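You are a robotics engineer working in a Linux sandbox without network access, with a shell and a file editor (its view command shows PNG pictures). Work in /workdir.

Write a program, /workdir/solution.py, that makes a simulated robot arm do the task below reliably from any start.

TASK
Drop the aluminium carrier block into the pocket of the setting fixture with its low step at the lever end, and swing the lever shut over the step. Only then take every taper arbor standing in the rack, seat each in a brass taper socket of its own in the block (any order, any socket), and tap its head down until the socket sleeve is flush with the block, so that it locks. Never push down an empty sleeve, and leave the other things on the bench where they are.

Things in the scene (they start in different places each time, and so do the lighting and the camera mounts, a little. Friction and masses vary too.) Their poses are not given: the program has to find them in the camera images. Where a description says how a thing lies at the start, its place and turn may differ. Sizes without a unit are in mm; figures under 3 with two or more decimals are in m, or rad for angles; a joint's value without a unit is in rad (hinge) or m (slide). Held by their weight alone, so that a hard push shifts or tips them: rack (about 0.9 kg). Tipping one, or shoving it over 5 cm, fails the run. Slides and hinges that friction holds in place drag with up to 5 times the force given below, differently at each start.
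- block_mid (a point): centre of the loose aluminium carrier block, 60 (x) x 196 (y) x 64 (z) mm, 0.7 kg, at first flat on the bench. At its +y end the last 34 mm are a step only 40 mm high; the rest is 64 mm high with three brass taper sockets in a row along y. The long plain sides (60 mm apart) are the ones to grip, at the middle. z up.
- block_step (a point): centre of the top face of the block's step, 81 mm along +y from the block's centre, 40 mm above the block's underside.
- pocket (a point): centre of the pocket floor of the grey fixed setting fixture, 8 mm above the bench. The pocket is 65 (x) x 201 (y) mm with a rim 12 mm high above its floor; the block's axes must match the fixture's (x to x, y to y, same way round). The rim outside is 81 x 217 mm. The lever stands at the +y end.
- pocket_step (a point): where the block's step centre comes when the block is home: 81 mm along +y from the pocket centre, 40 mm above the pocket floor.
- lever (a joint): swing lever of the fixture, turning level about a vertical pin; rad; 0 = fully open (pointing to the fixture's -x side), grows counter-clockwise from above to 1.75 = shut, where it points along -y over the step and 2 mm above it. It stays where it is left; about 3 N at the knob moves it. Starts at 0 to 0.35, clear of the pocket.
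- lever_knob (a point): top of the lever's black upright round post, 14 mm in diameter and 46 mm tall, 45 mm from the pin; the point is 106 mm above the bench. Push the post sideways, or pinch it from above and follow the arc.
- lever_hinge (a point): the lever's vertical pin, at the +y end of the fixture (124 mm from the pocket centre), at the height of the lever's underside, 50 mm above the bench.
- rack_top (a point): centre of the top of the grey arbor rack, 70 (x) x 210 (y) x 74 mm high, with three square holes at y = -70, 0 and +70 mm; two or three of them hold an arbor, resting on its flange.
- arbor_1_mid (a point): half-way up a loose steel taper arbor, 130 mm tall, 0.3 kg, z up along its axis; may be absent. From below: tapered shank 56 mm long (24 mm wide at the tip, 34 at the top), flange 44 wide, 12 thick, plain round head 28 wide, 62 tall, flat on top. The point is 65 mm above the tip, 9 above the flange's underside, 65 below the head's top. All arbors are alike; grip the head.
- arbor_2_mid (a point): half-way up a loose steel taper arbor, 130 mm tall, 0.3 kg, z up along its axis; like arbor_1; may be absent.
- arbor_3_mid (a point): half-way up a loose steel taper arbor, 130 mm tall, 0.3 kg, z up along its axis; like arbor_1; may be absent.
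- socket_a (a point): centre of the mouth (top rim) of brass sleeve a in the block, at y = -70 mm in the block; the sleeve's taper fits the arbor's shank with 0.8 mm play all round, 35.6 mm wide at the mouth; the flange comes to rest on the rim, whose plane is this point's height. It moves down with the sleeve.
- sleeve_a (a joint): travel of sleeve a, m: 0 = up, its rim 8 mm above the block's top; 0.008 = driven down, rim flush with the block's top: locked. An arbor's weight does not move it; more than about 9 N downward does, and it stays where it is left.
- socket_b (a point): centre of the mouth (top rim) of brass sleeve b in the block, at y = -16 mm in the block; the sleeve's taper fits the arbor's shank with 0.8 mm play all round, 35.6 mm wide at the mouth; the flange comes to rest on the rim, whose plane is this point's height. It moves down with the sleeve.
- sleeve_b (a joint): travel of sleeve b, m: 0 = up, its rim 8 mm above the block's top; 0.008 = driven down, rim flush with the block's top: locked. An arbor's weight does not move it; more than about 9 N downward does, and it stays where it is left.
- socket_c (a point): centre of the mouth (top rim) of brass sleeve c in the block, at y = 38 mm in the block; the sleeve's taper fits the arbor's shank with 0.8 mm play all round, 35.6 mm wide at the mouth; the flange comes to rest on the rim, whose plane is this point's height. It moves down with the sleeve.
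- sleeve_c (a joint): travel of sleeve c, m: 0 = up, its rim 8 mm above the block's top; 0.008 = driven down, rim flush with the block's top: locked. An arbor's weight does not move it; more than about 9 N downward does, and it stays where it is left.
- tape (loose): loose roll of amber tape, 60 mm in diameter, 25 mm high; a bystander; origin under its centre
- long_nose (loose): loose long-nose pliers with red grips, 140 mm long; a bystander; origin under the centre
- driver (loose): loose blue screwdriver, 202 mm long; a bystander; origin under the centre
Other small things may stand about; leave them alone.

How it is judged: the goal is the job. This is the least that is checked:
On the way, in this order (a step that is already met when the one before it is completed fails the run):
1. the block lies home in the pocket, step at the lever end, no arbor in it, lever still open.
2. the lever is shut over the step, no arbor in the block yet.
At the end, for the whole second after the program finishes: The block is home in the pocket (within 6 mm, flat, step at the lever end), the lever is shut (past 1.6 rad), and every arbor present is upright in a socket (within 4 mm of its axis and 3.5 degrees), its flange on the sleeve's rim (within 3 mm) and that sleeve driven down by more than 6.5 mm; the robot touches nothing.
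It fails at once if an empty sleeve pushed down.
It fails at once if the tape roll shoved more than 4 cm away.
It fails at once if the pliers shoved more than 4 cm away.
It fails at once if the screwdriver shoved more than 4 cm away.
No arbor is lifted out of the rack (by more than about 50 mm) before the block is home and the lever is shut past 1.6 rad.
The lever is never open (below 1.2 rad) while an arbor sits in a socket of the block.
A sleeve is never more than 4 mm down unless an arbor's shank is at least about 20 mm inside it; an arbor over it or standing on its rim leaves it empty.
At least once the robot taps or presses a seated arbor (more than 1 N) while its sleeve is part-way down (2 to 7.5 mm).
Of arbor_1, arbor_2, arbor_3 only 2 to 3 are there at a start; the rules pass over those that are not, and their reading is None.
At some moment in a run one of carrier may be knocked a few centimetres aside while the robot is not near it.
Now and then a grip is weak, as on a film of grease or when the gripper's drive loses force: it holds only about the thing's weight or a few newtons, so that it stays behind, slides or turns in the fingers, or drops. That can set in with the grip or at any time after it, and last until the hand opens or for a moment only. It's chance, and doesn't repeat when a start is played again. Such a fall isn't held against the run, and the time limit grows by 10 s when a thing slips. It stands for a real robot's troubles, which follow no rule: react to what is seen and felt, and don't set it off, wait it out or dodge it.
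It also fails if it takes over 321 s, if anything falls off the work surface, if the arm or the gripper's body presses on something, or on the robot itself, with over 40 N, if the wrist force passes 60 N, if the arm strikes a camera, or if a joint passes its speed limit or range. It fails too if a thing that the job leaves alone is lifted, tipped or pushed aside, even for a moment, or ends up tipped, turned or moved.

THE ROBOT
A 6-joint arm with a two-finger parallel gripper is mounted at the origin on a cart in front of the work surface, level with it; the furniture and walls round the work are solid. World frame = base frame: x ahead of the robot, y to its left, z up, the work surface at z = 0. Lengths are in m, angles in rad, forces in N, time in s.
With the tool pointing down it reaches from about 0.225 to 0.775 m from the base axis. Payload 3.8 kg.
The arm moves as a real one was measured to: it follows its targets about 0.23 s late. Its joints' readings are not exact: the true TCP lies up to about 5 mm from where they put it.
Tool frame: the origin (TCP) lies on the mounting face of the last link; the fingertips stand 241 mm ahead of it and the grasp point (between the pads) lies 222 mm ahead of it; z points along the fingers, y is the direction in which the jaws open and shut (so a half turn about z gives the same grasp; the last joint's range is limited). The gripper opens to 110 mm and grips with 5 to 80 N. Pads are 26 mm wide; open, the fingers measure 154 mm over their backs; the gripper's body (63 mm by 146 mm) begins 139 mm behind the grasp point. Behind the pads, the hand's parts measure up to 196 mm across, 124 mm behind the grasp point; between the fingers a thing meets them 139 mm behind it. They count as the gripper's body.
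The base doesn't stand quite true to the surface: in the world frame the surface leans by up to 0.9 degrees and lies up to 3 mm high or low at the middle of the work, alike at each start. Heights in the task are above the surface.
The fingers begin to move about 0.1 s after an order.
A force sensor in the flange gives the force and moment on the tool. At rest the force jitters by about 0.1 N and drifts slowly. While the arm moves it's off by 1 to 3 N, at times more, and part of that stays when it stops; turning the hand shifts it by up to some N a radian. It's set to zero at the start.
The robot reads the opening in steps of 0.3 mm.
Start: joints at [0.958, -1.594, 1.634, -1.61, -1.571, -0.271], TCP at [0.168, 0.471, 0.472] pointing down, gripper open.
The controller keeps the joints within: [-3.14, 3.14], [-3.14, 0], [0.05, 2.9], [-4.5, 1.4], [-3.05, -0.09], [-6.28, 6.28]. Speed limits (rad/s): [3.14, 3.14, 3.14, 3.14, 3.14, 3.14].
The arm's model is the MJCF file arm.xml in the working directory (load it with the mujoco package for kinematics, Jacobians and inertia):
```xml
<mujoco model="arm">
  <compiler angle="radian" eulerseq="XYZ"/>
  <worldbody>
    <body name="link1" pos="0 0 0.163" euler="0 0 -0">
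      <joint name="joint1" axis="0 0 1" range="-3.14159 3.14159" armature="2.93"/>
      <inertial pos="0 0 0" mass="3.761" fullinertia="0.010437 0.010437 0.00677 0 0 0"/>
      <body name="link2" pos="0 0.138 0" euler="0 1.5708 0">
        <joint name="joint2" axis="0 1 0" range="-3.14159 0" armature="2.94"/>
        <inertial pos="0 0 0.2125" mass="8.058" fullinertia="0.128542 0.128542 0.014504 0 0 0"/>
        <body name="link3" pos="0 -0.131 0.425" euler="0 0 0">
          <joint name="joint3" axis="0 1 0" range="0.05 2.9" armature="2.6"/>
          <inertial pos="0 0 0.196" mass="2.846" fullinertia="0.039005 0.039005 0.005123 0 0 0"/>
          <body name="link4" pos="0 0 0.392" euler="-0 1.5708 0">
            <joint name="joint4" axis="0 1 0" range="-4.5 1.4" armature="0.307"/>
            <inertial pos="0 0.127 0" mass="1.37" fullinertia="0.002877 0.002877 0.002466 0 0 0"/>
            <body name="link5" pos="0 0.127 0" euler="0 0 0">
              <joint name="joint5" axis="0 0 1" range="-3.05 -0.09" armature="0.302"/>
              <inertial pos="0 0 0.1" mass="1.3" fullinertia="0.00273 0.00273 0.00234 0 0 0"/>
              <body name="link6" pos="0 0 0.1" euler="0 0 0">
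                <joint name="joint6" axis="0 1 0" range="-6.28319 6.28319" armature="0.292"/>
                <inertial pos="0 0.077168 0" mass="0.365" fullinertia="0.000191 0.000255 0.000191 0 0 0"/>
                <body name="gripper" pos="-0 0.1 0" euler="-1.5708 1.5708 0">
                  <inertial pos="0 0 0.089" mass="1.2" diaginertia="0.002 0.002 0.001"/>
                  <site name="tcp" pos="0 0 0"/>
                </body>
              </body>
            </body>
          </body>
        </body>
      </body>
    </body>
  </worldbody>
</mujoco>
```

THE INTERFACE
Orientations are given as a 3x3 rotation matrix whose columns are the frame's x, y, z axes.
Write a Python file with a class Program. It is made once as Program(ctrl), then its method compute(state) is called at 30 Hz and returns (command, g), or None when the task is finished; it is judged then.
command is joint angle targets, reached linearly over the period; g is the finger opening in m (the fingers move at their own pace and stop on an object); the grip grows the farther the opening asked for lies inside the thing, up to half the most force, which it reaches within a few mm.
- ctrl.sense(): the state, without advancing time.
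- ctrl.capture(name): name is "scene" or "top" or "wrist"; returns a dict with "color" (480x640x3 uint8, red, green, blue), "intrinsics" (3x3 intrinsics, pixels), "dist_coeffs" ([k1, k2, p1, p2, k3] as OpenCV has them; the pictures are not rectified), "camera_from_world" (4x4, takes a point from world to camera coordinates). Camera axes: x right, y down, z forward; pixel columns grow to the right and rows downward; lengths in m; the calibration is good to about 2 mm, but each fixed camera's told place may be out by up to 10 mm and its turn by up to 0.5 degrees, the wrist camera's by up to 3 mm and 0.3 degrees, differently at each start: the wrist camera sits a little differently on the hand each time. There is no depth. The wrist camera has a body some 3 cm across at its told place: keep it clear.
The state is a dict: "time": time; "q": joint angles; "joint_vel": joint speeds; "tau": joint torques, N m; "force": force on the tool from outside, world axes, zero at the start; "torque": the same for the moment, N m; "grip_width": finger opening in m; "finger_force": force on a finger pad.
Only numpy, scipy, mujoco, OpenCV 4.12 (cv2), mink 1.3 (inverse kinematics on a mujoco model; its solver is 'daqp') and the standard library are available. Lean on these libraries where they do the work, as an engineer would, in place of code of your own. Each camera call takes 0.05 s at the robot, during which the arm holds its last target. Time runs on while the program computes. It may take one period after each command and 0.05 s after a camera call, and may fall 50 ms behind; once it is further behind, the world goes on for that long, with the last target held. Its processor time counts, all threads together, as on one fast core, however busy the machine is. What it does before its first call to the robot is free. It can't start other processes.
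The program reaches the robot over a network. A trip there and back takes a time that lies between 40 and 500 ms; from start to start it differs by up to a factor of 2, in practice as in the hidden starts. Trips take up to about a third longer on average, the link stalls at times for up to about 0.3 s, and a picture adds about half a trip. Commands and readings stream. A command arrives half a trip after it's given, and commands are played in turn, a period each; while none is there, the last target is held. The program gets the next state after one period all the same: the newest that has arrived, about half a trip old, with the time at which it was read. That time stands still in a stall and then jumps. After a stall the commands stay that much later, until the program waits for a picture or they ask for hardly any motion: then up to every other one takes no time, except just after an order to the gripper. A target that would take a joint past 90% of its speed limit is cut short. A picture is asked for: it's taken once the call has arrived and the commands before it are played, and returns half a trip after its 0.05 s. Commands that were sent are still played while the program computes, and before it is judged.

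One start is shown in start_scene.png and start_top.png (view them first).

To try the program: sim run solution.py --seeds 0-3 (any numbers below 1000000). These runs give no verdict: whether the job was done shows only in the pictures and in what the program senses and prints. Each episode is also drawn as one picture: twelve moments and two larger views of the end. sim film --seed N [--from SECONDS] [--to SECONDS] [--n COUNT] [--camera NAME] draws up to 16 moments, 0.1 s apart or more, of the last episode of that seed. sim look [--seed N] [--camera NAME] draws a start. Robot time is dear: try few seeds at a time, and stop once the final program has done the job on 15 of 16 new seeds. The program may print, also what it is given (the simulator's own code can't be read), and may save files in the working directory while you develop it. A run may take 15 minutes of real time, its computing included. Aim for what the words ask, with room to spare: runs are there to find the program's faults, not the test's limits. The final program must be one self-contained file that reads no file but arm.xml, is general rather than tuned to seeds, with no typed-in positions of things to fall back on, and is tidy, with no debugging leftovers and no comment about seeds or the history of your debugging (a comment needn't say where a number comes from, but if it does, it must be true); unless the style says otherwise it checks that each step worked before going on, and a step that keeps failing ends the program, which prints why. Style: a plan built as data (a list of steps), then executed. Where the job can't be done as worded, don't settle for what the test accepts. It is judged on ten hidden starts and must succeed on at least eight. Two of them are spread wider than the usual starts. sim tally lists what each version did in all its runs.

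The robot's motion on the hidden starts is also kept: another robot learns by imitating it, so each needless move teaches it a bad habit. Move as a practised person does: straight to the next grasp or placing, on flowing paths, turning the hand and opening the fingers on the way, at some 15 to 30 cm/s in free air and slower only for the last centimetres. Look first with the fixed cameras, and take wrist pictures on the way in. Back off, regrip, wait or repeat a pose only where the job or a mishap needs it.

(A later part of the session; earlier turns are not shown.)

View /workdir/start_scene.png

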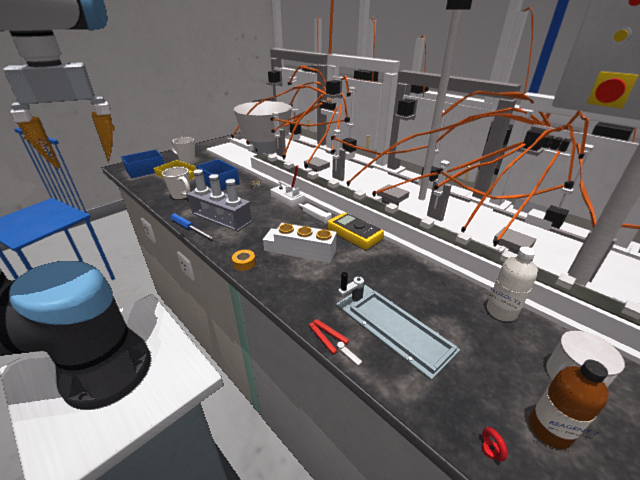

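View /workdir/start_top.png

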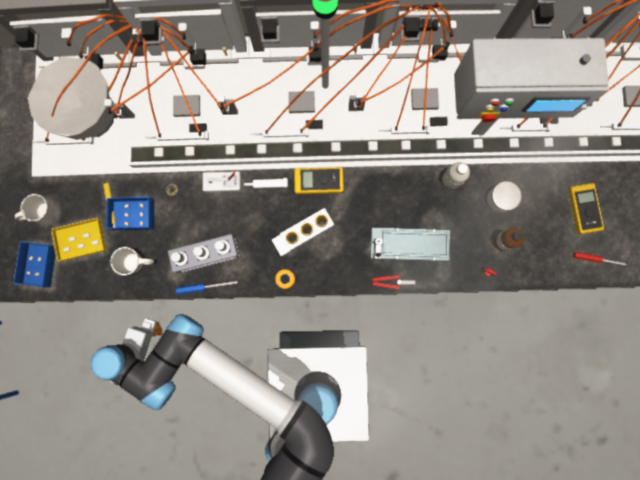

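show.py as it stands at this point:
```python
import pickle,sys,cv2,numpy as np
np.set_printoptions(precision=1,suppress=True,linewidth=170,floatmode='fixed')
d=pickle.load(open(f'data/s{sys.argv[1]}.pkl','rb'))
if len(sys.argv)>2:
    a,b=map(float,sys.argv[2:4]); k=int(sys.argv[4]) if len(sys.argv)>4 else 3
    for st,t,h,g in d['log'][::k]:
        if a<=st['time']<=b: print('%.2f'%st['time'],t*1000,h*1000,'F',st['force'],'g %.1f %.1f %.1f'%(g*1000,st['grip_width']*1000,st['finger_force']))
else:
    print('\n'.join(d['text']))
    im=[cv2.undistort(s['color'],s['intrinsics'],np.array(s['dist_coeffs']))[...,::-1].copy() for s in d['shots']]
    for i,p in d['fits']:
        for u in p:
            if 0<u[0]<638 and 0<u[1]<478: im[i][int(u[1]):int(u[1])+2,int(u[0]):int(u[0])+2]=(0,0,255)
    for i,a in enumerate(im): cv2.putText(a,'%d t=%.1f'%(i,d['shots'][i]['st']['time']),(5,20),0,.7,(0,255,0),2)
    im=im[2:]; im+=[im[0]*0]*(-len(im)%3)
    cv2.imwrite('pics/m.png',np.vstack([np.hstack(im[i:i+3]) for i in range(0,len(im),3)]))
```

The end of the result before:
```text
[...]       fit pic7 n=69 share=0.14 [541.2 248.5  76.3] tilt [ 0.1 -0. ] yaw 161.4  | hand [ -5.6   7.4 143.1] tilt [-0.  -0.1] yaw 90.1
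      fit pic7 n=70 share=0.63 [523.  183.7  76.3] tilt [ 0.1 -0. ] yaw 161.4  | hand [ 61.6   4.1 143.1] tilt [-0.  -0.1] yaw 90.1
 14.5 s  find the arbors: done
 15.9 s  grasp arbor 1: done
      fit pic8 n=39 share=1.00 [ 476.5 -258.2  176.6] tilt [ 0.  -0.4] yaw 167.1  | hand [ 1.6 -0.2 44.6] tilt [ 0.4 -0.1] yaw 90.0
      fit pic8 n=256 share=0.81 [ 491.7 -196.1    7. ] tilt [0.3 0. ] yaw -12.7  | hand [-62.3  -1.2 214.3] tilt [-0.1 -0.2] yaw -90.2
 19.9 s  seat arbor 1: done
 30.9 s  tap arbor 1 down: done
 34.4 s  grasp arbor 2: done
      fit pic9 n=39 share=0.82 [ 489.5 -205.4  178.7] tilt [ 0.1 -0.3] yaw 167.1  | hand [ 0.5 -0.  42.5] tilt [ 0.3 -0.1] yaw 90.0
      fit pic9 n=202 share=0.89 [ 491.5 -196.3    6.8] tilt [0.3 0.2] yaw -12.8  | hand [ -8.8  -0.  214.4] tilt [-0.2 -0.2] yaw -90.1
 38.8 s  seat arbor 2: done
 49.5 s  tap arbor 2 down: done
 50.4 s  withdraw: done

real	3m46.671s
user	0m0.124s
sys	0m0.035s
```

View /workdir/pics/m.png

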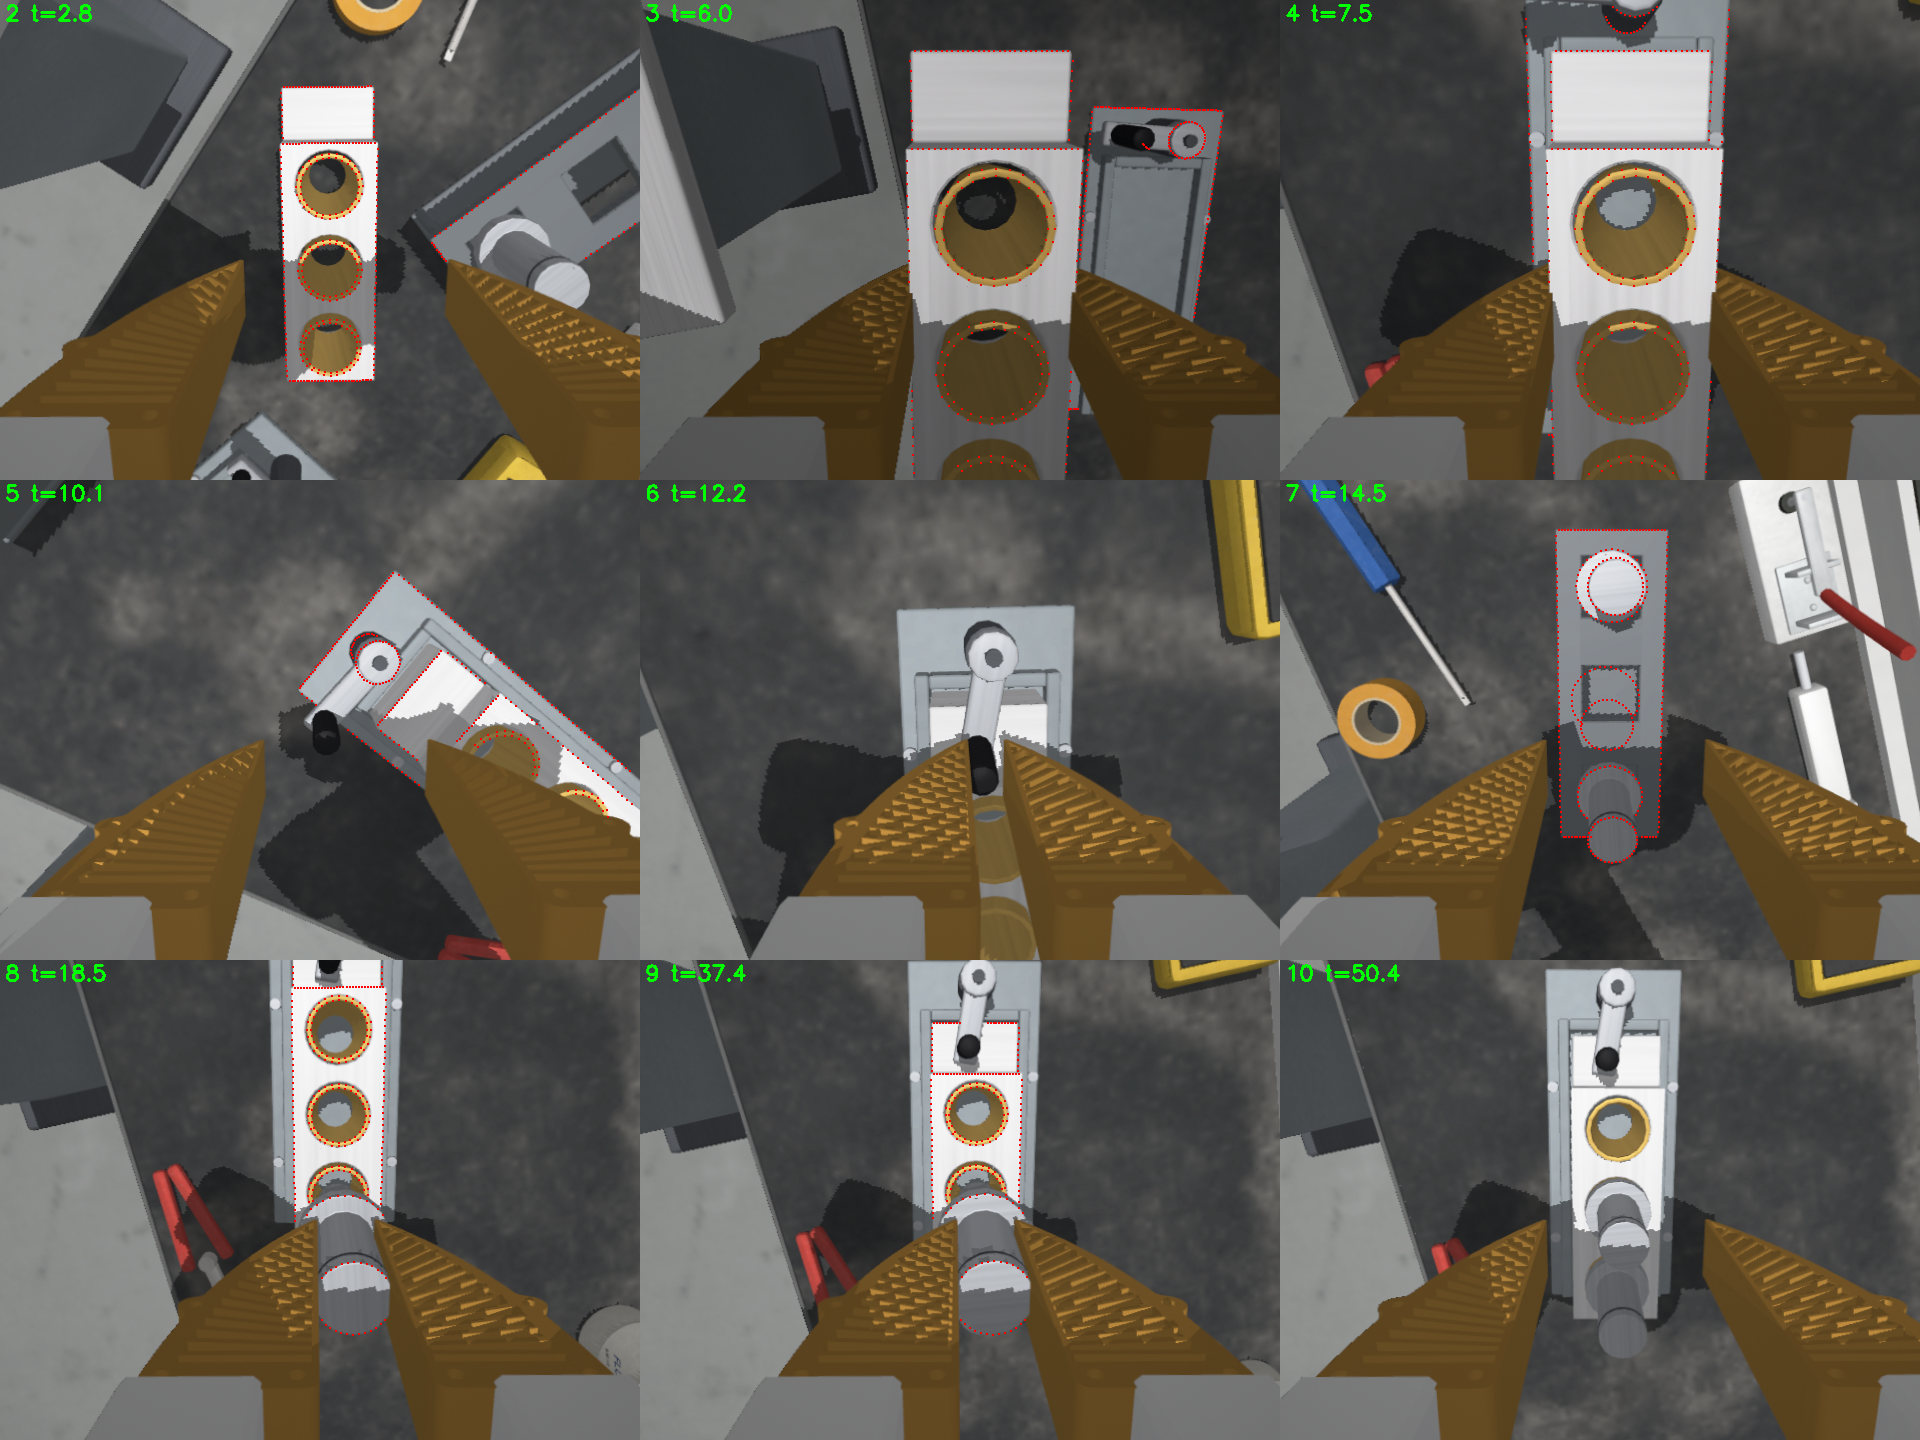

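```bash
cd /workdir; cp data/s0.pkl data/second0.pkl; python show.py 0 3.4 4.3 3; echo; python show.py 0 7.5 8.9 2; echo; python show.py 0 10.5 12.8 3; echo; python show.py 0 15.6 16.8 3;echo; python show.py 0 19.2 21.4 3; echo;  python show.py 0 24 31.3 4; echo;  python show.py 0 43 50 5
```

View /workdir/pics/film_5_0.png

```text
3.42 [430.2 120.1  61.1] [431.2 120.5 119.7] F [-9.5 -2.7  0.5] g 67.0 66.9 0.0
3.52 [430.2 120.1  49.0] [431.0 120.2  94.0] F [-8.3 -2.0 -1.1] g 67.0 66.9 0.0
3.62 [430.2 120.1  43.9] [430.6 120.1  72.2] F [-9.0 -2.7 -1.7] g 67.0 66.9 0.0
3.72 [430.2 120.1  42.6] [430.3 120.1  56.9] F [-8.9 -2.5 -1.2] g 67.0 66.9 0.0
3.82 [430.2 120.1  42.5] [430.1 120.1  48.3] F [-7.9 -2.5 -0.5] g 50.0 66.9 0.0
3.92 [430.2 120.1  42.5] [430.1 120.1  44.6] F [-8.6 -2.1 -0.6] g 50.0 66.9 0.0
4.02 [430.2 120.1  42.7] [430.3 120.1  43.4] F [-11.9  -3.6   6.2] g 50.0 58.2 40.4
4.12 [430.2 120.1  46.3] [430.3 120.1  43.2] F [-13.1  -2.1  12.5] g 50.0 58.2 40.0
4.22 [430.2 120.1  58.5] [430.3 120.1  43.2] F [-10.6  -1.9   6.9] g 50.0 58.2 40.0

7.58 [ 491.7 -196.8   70.1] [ 491.0 -196.4   71.4] F [-1.1  0.7 -8.8] g 50.0 58.2 40.0
7.64 [ 492.0 -196.6   67.9] [ 491.0 -196.4   70.5] F [-1.1  0.6 -8.5] g 50.0 58.2 40.0
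7.71 [ 492.4 -196.5   64.6] [ 491.1 -196.4   70.1] F [-1.3  0.7 -8.2] g 50.0 58.2 40.0
7.78 [ 492.6 -196.4   61.6] [ 491.2 -196.5   69.6] F [-1.2  0.8 -7.7] g 50.0 58.2 40.0
7.84 [ 492.6 -196.4   58.9] [ 491.5 -196.4   68.2] F [-1.1  0.5 -7.2] g 50.0 58.2 40.0
7.91 [ 492.6 -196.4   56.2] [ 491.8 -196.3   65.7] F [-1.2  0.8 -7.6] g 50.0 58.2 40.0
7.97 [ 492.6 -196.4   53.5] [ 492.0 -196.2   62.9] F [-1.7  0.2 -8.2] g 50.0 58.2 40.0
8.04 [ 492.6 -196.4   51.3] [ 492.0 -196.1   60.2] F [-1.3  0.7 -8.1] g 50.0 58.2 40.0
8.11 [ 492.6 -196.4   50.1] [ 492.1 -196.1   57.6] F [-1.2  0.4 -7.9] g 50.0 58.2 40.0
8.17 [ 492.6 -196.4   49.9] [ 492.1 -196.1   55.2] F [-1.7  0.3 -8.1] g 50.0 58.2 40.0
8.23 [ 492.6 -196.4   49.9] [ 492.1 -196.1   52.8] F [-1.5  0.2 -7.9] g 50.0 58.2 40.0
8.31 [ 492.6 -196.4   49.9] [ 492.1 -196.0   50.8] F [-1.7  0.2 -8.2] g 72.0 58.2 40.0
8.38 [ 492.6 -196.4   49.9] [ 492.1 -196.0   49.9] F [-1.4  0.1 -8.5] g 72.0 58.2 40.0
8.43 [ 492.6 -196.4   49.9] [ 492.1 -196.0   49.6] F [-1.7  0.1 -8.0] g 72.0 58.2 40.0
8.51 [ 492.6 -196.4   50.1] [ 492.4 -196.2   49.7] F [-1.0  0.7  0.4] g 72.0 66.6 0.0
8.57 [ 492.6 -196.4   51.8] [ 492.6 -196.4   49.9] F [-1.2  0.5  0.3] g 72.0 70.5 0.0
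8.64 [ 492.6 -196.4   56.5] [ 492.6 -196.4   49.9] F [-1.4  0.4  0.1] g 72.0 71.7 0.0
8.71 [ 492.6 -196.4   65.9] [ 492.6 -196.4   50.1] F [-1.3  0.2 -0.1] g 72.0 71.9 0.0
8.78 [ 492.6 -196.4   79.8] [ 492.5 -196.3   51.2] F [-0.5  0.3 -0.8] g 72.0 71.9 0.0
8.84 [ 492.6 -196.3   96.6] [ 492.4 -196.3   54.5] F [-1.5  0.4 -1.6] g 72.0 71.9 0.0

10.55 [476.2 -62.9 102.9] [476.6 -64.6 124.3] F [ 6.7 -4.3  0.6] g 32.0 32.0 0.0
10.65 [476.2 -62.9 102.6] [476.3 -63.6 112.7] F [ 6.8 -4.7 -0.2] g 16.0 32.0 0.0
10.75 [476.1 -64.0 102.7] [476.1 -63.1 106.1] F [ 6.1 -4.6 -0.3] g 16.0 32.0 0.0
10.84 [475.7 -67.4 102.7] [476.2 -63.0 104.0] F [ 6.4 -4.3 -0.0] g 16.0 30.3 0.0
10.95 [475.6 -73.7 102.7] [476.1 -63.7 103.1] F [ 6.8 -4.1 -0.1] g 16.0 17.7 0.0
11.05 [476.3 -81.3 102.7] [476.0 -65.6 102.8] F [8.2 7.6 2.1] g 16.0 16.3 4.9
11.15 [478.3 -88.9 102.6] [475.5 -69.4 102.5] F [ 0.3 12.4  5.9] g 16.0 16.3 7.9
11.25 [481.6 -96.0 102.6] [475.3 -75.8 102.2] F [-6.8 13.4  9.1] g 16.0 16.3 9.8
11.35 [ 486.2 -102.5  102.6] [476.1 -83.3 101.9] F [-14.4  11.6  10.5] g 16.0 16.3 11.1
11.44 [ 491.8 -108.0  102.6] [478.0 -90.2 101.8] F [-19.8   8.1   9.7] g 16.0 16.3 12.0
11.55 [ 498.2 -112.4  102.5] [481.6 -98.0 101.6] F [-24.6   4.4   9.2] g 16.0 16.3 12.3
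11.65 [ 504.0 -115.4  102.5] [ 486.3 -104.5  101.4] F [-25.7  -0.3   7.6] g 16.0 16.3 12.0
11.75 [ 507.7 -116.9  102.5] [ 492.1 -109.9  101.4] F [-25.4  -4.6   3.7] g 16.0 16.3 11.2
11.85 [ 508.9 -117.4  102.5] [ 498.1 -114.0  101.4] F [-23.6  -6.3   1.5] g 16.0 16.3 10.0
11.95 [ 509.0 -117.4  102.5] [ 502.7 -116.4  101.4] F [-20.7  -7.7  -0.8] g 16.0 16.3 9.1
12.05 [ 509.0 -117.4  102.5] [ 506.5 -118.2  101.5] F [-20.5  -7.1  -1.0] g 40.0 16.3 8.5
12.30 [ 509.0 -117.4  102.5] [ 506.6 -118.2  101.5] F [-20.3  -6.8  -1.4] g 40.0 16.3 8.3
12.41 [ 509.0 -117.4  102.7] [ 507.1 -118.1  101.6] F [-4.4 -0.8 -1.7] g 40.0 19.4 1.2
12.50 [ 509.0 -117.4  106.3] [ 509.0 -117.4  102.4] F [-0.7  0.4  0.2] g 40.0 36.5 0.0
12.61 [ 509.1 -117.3  118.4] [ 509.0 -117.4  102.6] F [-1.0  0.5 -0.4] g 40.0 39.6 0.0
12.71 [ 509.3 -114.5  138.0] [ 508.9 -117.3  105.1] F [-1.1  0.1 -1.0] g 40.0 39.9 0.0

15.66 [523.0 183.7 116.3] [523.0 183.8 119.5] F [ 0.5  0.1 -0.8] g 18.0 48.1 0.0
15.77 [523.0 183.7 116.3] [523.0 183.7 117.3] F [-0.1  0.2  0.1] g 18.0 45.0 0.0
15.87 [523.0 183.7 116.5] [523.1 183.7 116.8] F [-1.9  0.2  5.1] g 18.0 25.3 40.0
15.96 [523.0 183.7 120.1] [523.1 183.7 116.8] F [-2.5  0.1  6.4] g 18.0 25.3 40.0
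16.07 [523.0 183.7 132.3] [523.1 183.7 116.9] F [-1.3  0.3  2.2] g 18.0 25.3 40.0
16.17 [523.0 183.7 154.4] [522.7 183.6 118.7] F [-0.3  0.1 -4.0] g 18.0 25.3 40.0
16.27 [523.0 183.0 181.0] [522.6 183.6 127.4] F [-0.0 -0.3 -4.7] g 18.0 25.3 40.0
16.37 [522.4 177.8 203.7] [522.8 183.6 144.9] F [-0.3 -0.8 -4.2] g 18.0 25.3 40.0
16.40 [520.9 163.1 216.9] [522.9 183.6 152.4] F [-1.3 -0.4 -3.4] g 18.0 25.3 40.0
16.57 [518.4 139.4 221.2] [523.2 179.9 191.4] F [-0.5  0.5 -1.1] g 18.0 25.3 40.0
16.67 [515.5 111.9 221.5] [522.3 173.4 207.3] F [-0.3  2.3 -1.2] g 18.0 25.3 40.0
16.76 [512.5  84.1 221.5] [520.9 160.5 215.8] F [-0.5  2.4 -1.8] g 18.0 25.3 40.0

19.28 [ 476.9 -262.4  134.3] [ 476.9 -262.5  164.1] F [-2.1  0.4 -3.0] g 18.0 25.3 40.0
19.38 [ 476.9 -262.4  128.6] [ 476.8 -262.4  150.6] F [-1.4  0.3 -3.2] g 18.0 25.3 40.0
19.48 [ 476.9 -262.4  126.2] [ 476.8 -262.3  139.6] F [-1.6  0.3 -3.2] g 18.0 25.3 40.0
19.58 [ 476.9 -262.4  125.7] [ 476.7 -262.3  132.1] F [-0.8  0.6 -3.2] g 18.0 25.3 40.0
19.68 [ 476.9 -262.4  125.7] [ 476.7 -262.3  128.1] F [-1.5  0.5 -2.8] g 40.0 25.3 40.0
19.78 [ 476.9 -262.4  125.7] [ 476.7 -262.3  126.3] F [-0.9  0.3 -2.4] g 40.0 25.3 40.0
19.88 [ 476.9 -262.5  127.2] [ 476.8 -262.3  125.9] F [-1.4  0.3  0.2] g 40.0 34.3 0.0
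19.98 [ 476.9 -262.9  138.7] [ 476.9 -262.4  125.8] F [-1.4  0.2  0.2] g 40.0 39.3 0.0
20.08 [ 477.1 -263.6  161.1] [ 476.8 -262.4  126.8] F [-1.3  0.7 -1.3] g 40.0 39.9 0.0
20.18 [ 477.1 -264.2  176.7] [ 476.7 -262.5  134.5] F [-1.4  0.2 -2.0] g 40.0 39.9 0.0
20.28 [ 477.2 -264.3  180.1] [ 477.0 -263.4  151.8] F [-1.5 -0.2  0.4] g 40.0 39.9 0.0
20.38 [ 477.2 -264.3  180.1] [ 477.5 -264.2  168.4] F [-0.8  0.2  1.3] g 4.0 39.9 0.0
20.48 [ 477.2 -264.3  180.1] [ 477.4 -264.4  176.3] F [-1.2  0.2  0.6] g 4.0 39.9 0.0
20.58 [ 477.2 -264.3  180.1] [ 477.3 -264.3  178.7] F [-1.0  0.5  0.1] g 4.0 17.4 0.0
20.68 [ 477.2 -264.3  180.1] [ 477.2 -264.3  179.6] F [-0.9  0.2 -0.3] g 4.0 5.6 0.0
20.78 [ 477.2 -264.3  180.1] [ 477.2 -264.3  179.9] F [-1.2  0.4 -0.2] g 4.0 4.2 0.0
20.88 [ 477.2 -264.3  179.9] [ 477.2 -264.3  180.0] F [-1.2  0.3 -0.1] g 4.0 3.9 0.0
20.98 [ 477.2 -264.3  179.7] [ 477.2 -264.3  180.1] F [-1.2  0.3 -0.0] g 4.0 3.9 0.0
21.08 [ 477.2 -264.3  179.4] [ 477.2 -264.3  180.0] F [-1.2  0.3 -0.2] g 4.0 3.9 0.0
21.18 [ 477.2 -264.3  179.2] [ 477.2 -264.3  179.9] F [-1.4  0.4 -0.0] g 4.0 3.9 0.0
21.28 [ 477.2 -264.3  179.0] [ 477.2 -264.3  179.7] F [-1.3  0.8  0.1] g 4.0 3.9 0.0
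21.38 [ 477.2 -264.3  178.7] [ 477.2 -264.3  179.5] F [-1.3  0.6 -0.0] g 4.0 3.9 0.0

24.05 [ 477.2 -264.3  172.3] [ 477.1 -264.2  173.1] F [-1.2  0.4 -0.2] g 4.0 3.9 0.0
24.06 [ 477.2 -264.3  172.0] [ 477.2 -264.3  173.2] F [-1.2  0.2 -0.2] g 4.0 3.9 0.0
24.32 [ 477.2 -264.3  171.7] [ 477.2 -264.3  172.6] F [-1.1  0.2  0.1] g 4.0 3.9 0.0
24.45 [ 477.2 -264.3  171.4] [ 477.2 -264.3  172.4] F [-1.0 -0.0  0.2] g 4.0 3.9 0.0
24.58 [ 477.2 -264.3  171.0] [ 477.2 -264.3  172.3] F [-1.0  0.3  0.3] g 4.0 3.9 0.0
24.72 [ 477.2 -264.3  170.7] [ 477.1 -264.2  172.0] F [-1.5  0.3  0.2] g 4.0 3.9 0.0
24.85 [ 477.2 -264.3  170.4] [ 477.2 -264.3  171.7] F [-1.4  0.3  0.2] g 4.0 3.9 0.0
24.98 [ 477.2 -264.3  170.1] [ 477.2 -264.3  171.4] F [-1.4  0.3  0.3] g 4.0 3.9 0.0
25.12 [ 477.2 -264.3  169.8] [ 477.1 -264.3  171.1] F [-1.4  0.1  0.2] g 4.0 3.9 0.0
25.25 [ 477.2 -264.3  169.4] [ 477.2 -264.3  170.8] F [-1.2  0.1  0.6] g 4.0 3.9 0.2
25.38 [ 477.2 -264.3  169.1] [ 477.2 -264.3  170.6] F [-1.5  0.6  2.2] g 4.0 3.9 1.1
25.51 [ 477.2 -264.3  168.8] [ 477.3 -264.4  170.4] F [-1.7  0.6  4.4] g 4.0 3.9 2.0
25.65 [ 477.2 -264.3  168.5] [ 477.3 -264.4  170.2] F [-1.9  0.9  6.5] g 4.0 3.9 3.1
25.78 [ 477.2 -264.3  168.2] [ 477.4 -264.4  170.1] F [-2.2  1.4  8.9] g 4.0 3.9 4.1
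25.91 [ 477.2 -264.3  167.8] [ 477.4 -264.5  169.9] F [-2.5  1.3  9.4] g 4.0 3.9 4.4
26.05 [ 477.2 -264.3  167.5] [ 477.4 -264.5  169.6] F [-2.4  1.3  9.6] g 4.0 3.9 4.4
26.18 [ 477.2 -264.3  167.2] [ 477.4 -264.5  169.2] F [-2.4  1.2  9.4] g 4.0 3.9 4.4
26.32 [ 477.2 -264.3  166.9] [ 477.4 -264.5  168.9] F [-2.5  1.1  9.1] g 4.0 3.9 4.4
26.44 [ 477.2 -264.3  166.6] [ 477.4 -264.5  168.6] F [-2.5  1.0  9.2] g 4.0 3.9 4.4
26.58 [ 477.2 -264.3  166.2] [ 477.4 -264.5  168.3] F [-2.8  1.1  9.1] g 4.0 3.9 4.4
26.72 [ 477.2 -264.3  165.9] [ 477.4 -264.5  168.0] F [-2.6  1.1  9.0] g 4.0 3.9 4.4
26.85 [ 477.2 -264.3  165.6] [ 477.4 -264.5  167.6] F [-2.9  1.0  9.1] g 4.0 3.9 4.4
26.92 [ 477.2 -264.3  165.3] [ 477.4 -264.5  167.5] F [-2.6  1.0  9.0] g 4.0 3.9 4.4
26.92 [ 477.2 -264.3  165.0] [ 477.4 -264.5  167.5] F [-2.6  1.0  9.0] g 4.0 3.9 4.4
27.25 [ 477.2 -264.3  164.6] [ 477.4 -264.5  166.7] F [-2.2  1.2  8.8] g 4.0 3.9 4.4
27.38 [ 477.2 -264.3  164.3] [ 477.4 -264.5  166.4] F [-2.4  1.4  8.9] g 4.0 3.9 4.4
27.52 [ 477.2 -264.3  164.0] [ 477.4 -264.5  166.0] F [-2.2  1.6  9.2] g 4.0 3.9 4.4
27.65 [ 477.2 -264.3  163.7] [ 477.4 -264.5  165.7] F [-2.5  1.4  9.1] g 4.0 3.9 4.4
27.78 [ 477.2 -264.3  163.4] [ 477.4 -264.5  165.4] F [-2.6  1.5  9.1] g 4.0 3.9 4.4
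27.92 [ 477.2 -264.3  163.0] [ 477.4 -264.5  165.1] F [-2.6  1.4  9.2] g 4.0 3.9 4.4
28.05 [ 477.2 -264.3  162.7] [ 477.4 -264.5  164.8] F [-2.8  1.4  9.3] g 4.0 3.9 4.4
28.18 [ 477.2 -264.3  162.4] [ 477.4 -264.5  164.4] F [-2.7  1.4  9.0] g 4.0 3.9 4.4
28.32 [ 477.2 -264.3  162.1] [ 477.4 -264.5  164.1] F [-2.8  1.6  9.0] g 4.0 3.9 4.4
28.42 [ 477.2 -264.3  161.8] [ 477.4 -264.5  163.9] F [-2.8  1.6  9.4] g 4.0 3.9 4.4
28.42 [ 477.2 -264.3  161.4] [ 477.4 -264.5  163.9] F [-2.8  1.6  9.4] g 4.0 3.9 4.4
28.72 [ 477.2 -264.3  161.1] [ 477.4 -264.5  163.1] F [-2.1  1.6  9.2] g 4.0 3.9 4.4
28.85 [ 477.2 -264.3  160.8] [ 477.4 -264.5  162.8] F [-2.4  1.8  9.8] g 4.0 3.9 4.8
28.98 [ 477.2 -264.3  160.5] [ 477.5 -264.5  162.7] F [-2.9  2.0 12.0] g 4.0 3.9 5.9
29.12 [ 477.2 -264.3  160.2] [ 477.5 -264.6  162.5] F [-3.2  2.1 14.2] g 4.0 3.9 6.9
29.25 [ 477.2 -264.3  159.8] [ 477.6 -264.6  162.4] F [-3.9  2.5 16.4] g 4.0 3.9 8.1
29.38 [ 477.2 -264.3  159.5] [ 477.7 -264.7  162.3] F [-3.9  2.4 18.6] g 4.0 3.9 9.2
29.52 [ 477.2 -264.3  159.2] [ 477.7 -264.7  162.1] F [-4.5  3.1 21.1] g 4.0 3.9 10.4
29.65 [ 477.2 -264.3  158.9] [ 477.8 -264.8  162.0] F [-4.2  2.8 22.7] g 4.0 3.9 11.4
29.78 [ 477.2 -264.3  158.6] [ 477.8 -264.9  161.9] F [-4.9  3.4 25.4] g 4.0 3.9 12.6
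29.92 [ 477.2 -264.3  158.2] [ 477.9 -265.0  161.7] F [-5.2  3.9 27.9] g 4.0 3.9 13.8
30.05 [ 477.2 -264.3  157.9] [ 478.0 -265.0  161.6] F [-5.5  4.2 30.3] g 4.0 3.9 15.0
30.15 [ 477.2 -264.3  157.6] [ 478.0 -265.1  161.5] F [-5.8  4.0 32.3] g 4.0 3.9 15.9
30.15 [ 477.2 -264.3  157.3] [ 478.0 -265.1  161.5] F [-5.8  4.0 32.3] g 4.0 3.9 15.9
30.44 [ 477.2 -264.3  157.0] [ 478.2 -265.2  161.3] F [-6.3  4.7 37.8] g 4.0 3.9 18.6
30.58 [ 477.2 -264.3  156.6] [ 478.3 -265.3  161.2] F [-6.9  4.9 40.2] g 4.0 3.9 20.0
30.72 [ 477.2 -264.3  160.6] [ 478.4 -265.4  161.0] F [-7.4  5.5 43.0] g 4.0 3.9 21.2
30.84 [ 477.2 -264.3  179.5] [ 478.4 -265.4  161.0] F [-7.6  5.8 45.6] g 4.0 3.9 22.4
30.98 [ 477.2 -263.8  181.5] [ 478.5 -265.5  160.8] F [-8.1  5.9 48.3] g 4.0 3.9 23.8
31.12 [ 478.5 -255.7  187.4] [ 478.2 -265.3  161.6] F [-5.2  3.3 28.4] g 4.0 3.9 14.6
31.25 [ 482.4 -230.7  192.9] [ 477.2 -264.3  172.1] F [-0.6  0.6  0.4] g 48.0 3.9 0.0

43.01 [ 488.8 -211.4  172.2] [ 488.8 -211.4  173.0] F [-1.4  0.5  0.3] g 4.0 3.9 0.0
43.17 [ 488.8 -211.4  171.8] [ 488.8 -211.4  172.6] F [-0.9  0.2  0.4] g 4.0 3.9 0.0
43.34 [ 488.8 -211.4  171.4] [ 488.8 -211.4  172.2] F [-1.3  0.4  0.2] g 4.0 3.9 0.0
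43.51 [ 488.8 -211.4  171.0] [ 488.7 -211.4  171.8] F [-1.4  0.6  0.3] g 4.0 3.9 0.0
43.67 [ 488.8 -211.4  170.6] [ 488.8 -211.4  171.4] F [-1.2  0.5  0.5] g 4.0 3.9 0.0
43.84 [ 488.8 -211.4  170.2] [ 488.8 -211.4  171.1] F [-1.7  0.6  2.0] g 4.0 3.9 0.8
44.01 [ 488.8 -211.4  169.8] [ 488.9 -211.5  170.9] F [-1.7  0.6  4.3] g 4.0 3.9 2.0
44.17 [ 488.8 -211.4  169.4] [ 488.9 -211.5  170.7] F [-1.9  1.1  6.2] g 4.0 3.9 2.9
44.33 [ 488.8 -211.4  169.0] [ 489.0 -211.6  170.6] F [-2.6  0.9  8.0] g 4.0 3.9 3.9
44.51 [ 488.8 -211.4  168.6] [ 489.0 -211.6  170.3] F [-2.5  1.2  8.8] g 4.0 3.9 4.4
44.67 [ 488.8 -211.4  168.2] [ 489.0 -211.6  169.9] F [-2.6  1.2  9.0] g 4.0 3.9 4.4
44.84 [ 488.8 -211.4  167.8] [ 489.0 -211.6  169.5] F [-2.7  1.4  8.9] g 4.0 3.9 4.4
45.01 [ 488.8 -211.4  167.4] [ 489.0 -211.6  169.1] F [-2.4  1.0  9.0] g 4.0 3.9 4.4
45.17 [ 488.8 -211.4  167.0] [ 489.0 -211.6  168.7] F [-2.6  0.8  9.1] g 4.0 3.9 4.4
45.34 [ 488.8 -211.4  166.6] [ 489.0 -211.6  168.3] F [-2.6  1.2  8.9] g 4.0 3.9 4.4
45.51 [ 488.8 -211.4  166.2] [ 489.0 -211.6  167.9] F [-2.7  1.0  8.9] g 4.0 3.9 4.4
45.67 [ 488.8 -211.4  165.8] [ 489.0 -211.6  167.5] F [-2.8  1.1  9.1] g 4.0 3.9 4.4
45.84 [ 488.8 -211.4  165.4] [ 489.0 -211.6  167.1] F [-2.7  1.2  9.2] g 4.0 3.9 4.4
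46.01 [ 488.8 -211.4  165.0] [ 489.0 -211.6  166.7] F [-2.6  1.5  9.1] g 4.0 3.9 4.4
46.17 [ 488.8 -211.4  164.6] [ 489.0 -211.6  166.3] F [-2.6  1.2  9.2] g 4.0 3.9 4.4
46.34 [ 488.8 -211.4  164.2] [ 489.0 -211.6  165.9] F [-2.9  1.4  8.9] g 4.0 3.9 4.4
46.51 [ 488.8 -211.4  163.8] [ 489.0 -211.6  165.5] F [-2.8  1.3  8.9] g 4.0 3.9 4.4
46.67 [ 488.8 -211.4  163.4] [ 489.0 -211.6  165.1] F [-2.7  1.4  9.0] g 4.0 3.9 4.4
46.84 [ 488.8 -211.4  163.0] [ 489.0 -211.6  164.7] F [-2.5  1.4  9.1] g 4.0 3.9 4.4
47.01 [ 488.8 -211.4  162.6] [ 489.0 -211.6  164.3] F [-2.6  1.3  9.0] g 4.0 3.9 4.4
47.17 [ 488.8 -211.4  162.2] [ 489.0 -211.6  163.9] F [-2.6  1.5  9.3] g 4.0 3.9 4.4
47.34 [ 488.8 -211.4  161.8] [ 489.0 -211.6  163.5] F [-2.7  1.4  9.3] g 4.0 3.9 4.4
47.51 [ 488.8 -211.4  161.4] [ 489.0 -211.6  163.1] F [-2.8  1.3 10.2] g 4.0 3.9 4.9
47.67 [ 488.8 -211.4  161.0] [ 489.1 -211.7  162.9] F [-3.2  1.6 13.0] g 4.0 3.9 6.3
47.83 [ 488.8 -211.4  160.6] [ 489.2 -211.7  162.7] F [-3.8  1.9 15.6] g 4.0 3.9 7.6
48.01 [ 488.8 -211.4  160.2] [ 489.3 -211.8  162.6] F [-4.1  2.4 18.7] g 4.0 3.9 9.2
48.17 [ 488.8 -211.4  159.8] [ 489.4 -211.9  162.4] F [-4.4  2.5 21.6] g 4.0 3.9 10.6
48.34 [ 488.8 -211.4  159.4] [ 489.5 -211.9  162.2] F [-5.0  2.8 24.6] g 4.0 3.9 12.1
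48.51 [ 488.8 -211.4  159.0] [ 489.5 -212.0  162.1] F [-5.6  3.0 27.8] g 4.0 3.9 13.6
48.67 [ 488.8 -211.4  158.6] [ 489.7 -212.1  161.9] F [-5.3  3.1 30.4] g 4.0 3.9 15.0
48.84 [ 488.8 -211.4  158.2] [ 489.8 -212.2  161.7] F [-5.9  3.8 33.9] g 4.0 3.9 16.5
49.01 [ 488.8 -211.4  157.8] [ 489.9 -212.3  161.6] F [-6.5  4.1 36.9] g 4.0 3.9 18.1
49.17 [ 488.8 -211.4  157.4] [ 490.0 -212.3  161.5] F [-7.3  4.6 40.1] g 4.0 3.9 19.7
49.34 [ 488.8 -211.4  161.3] [ 490.1 -212.4  161.3] F [-7.8  4.7 43.3] g 4.0 3.9 21.3
49.51 [ 488.8 -211.4  179.9] [ 490.2 -212.5  161.2] F [-7.9  4.6 46.1] g 4.0 3.9 22.8
49.67 [ 489.4 -208.8  185.9] [ 488.9 -211.5  165.7] F [-1.4  0.4 -1.5] g 70.0 3.9 0.0
49.84 [ 491.4 -200.2  206.2] [ 489.0 -211.4  177.8] F [-1.3  0.0 -0.3] g 70.0 8.7 0.0
```

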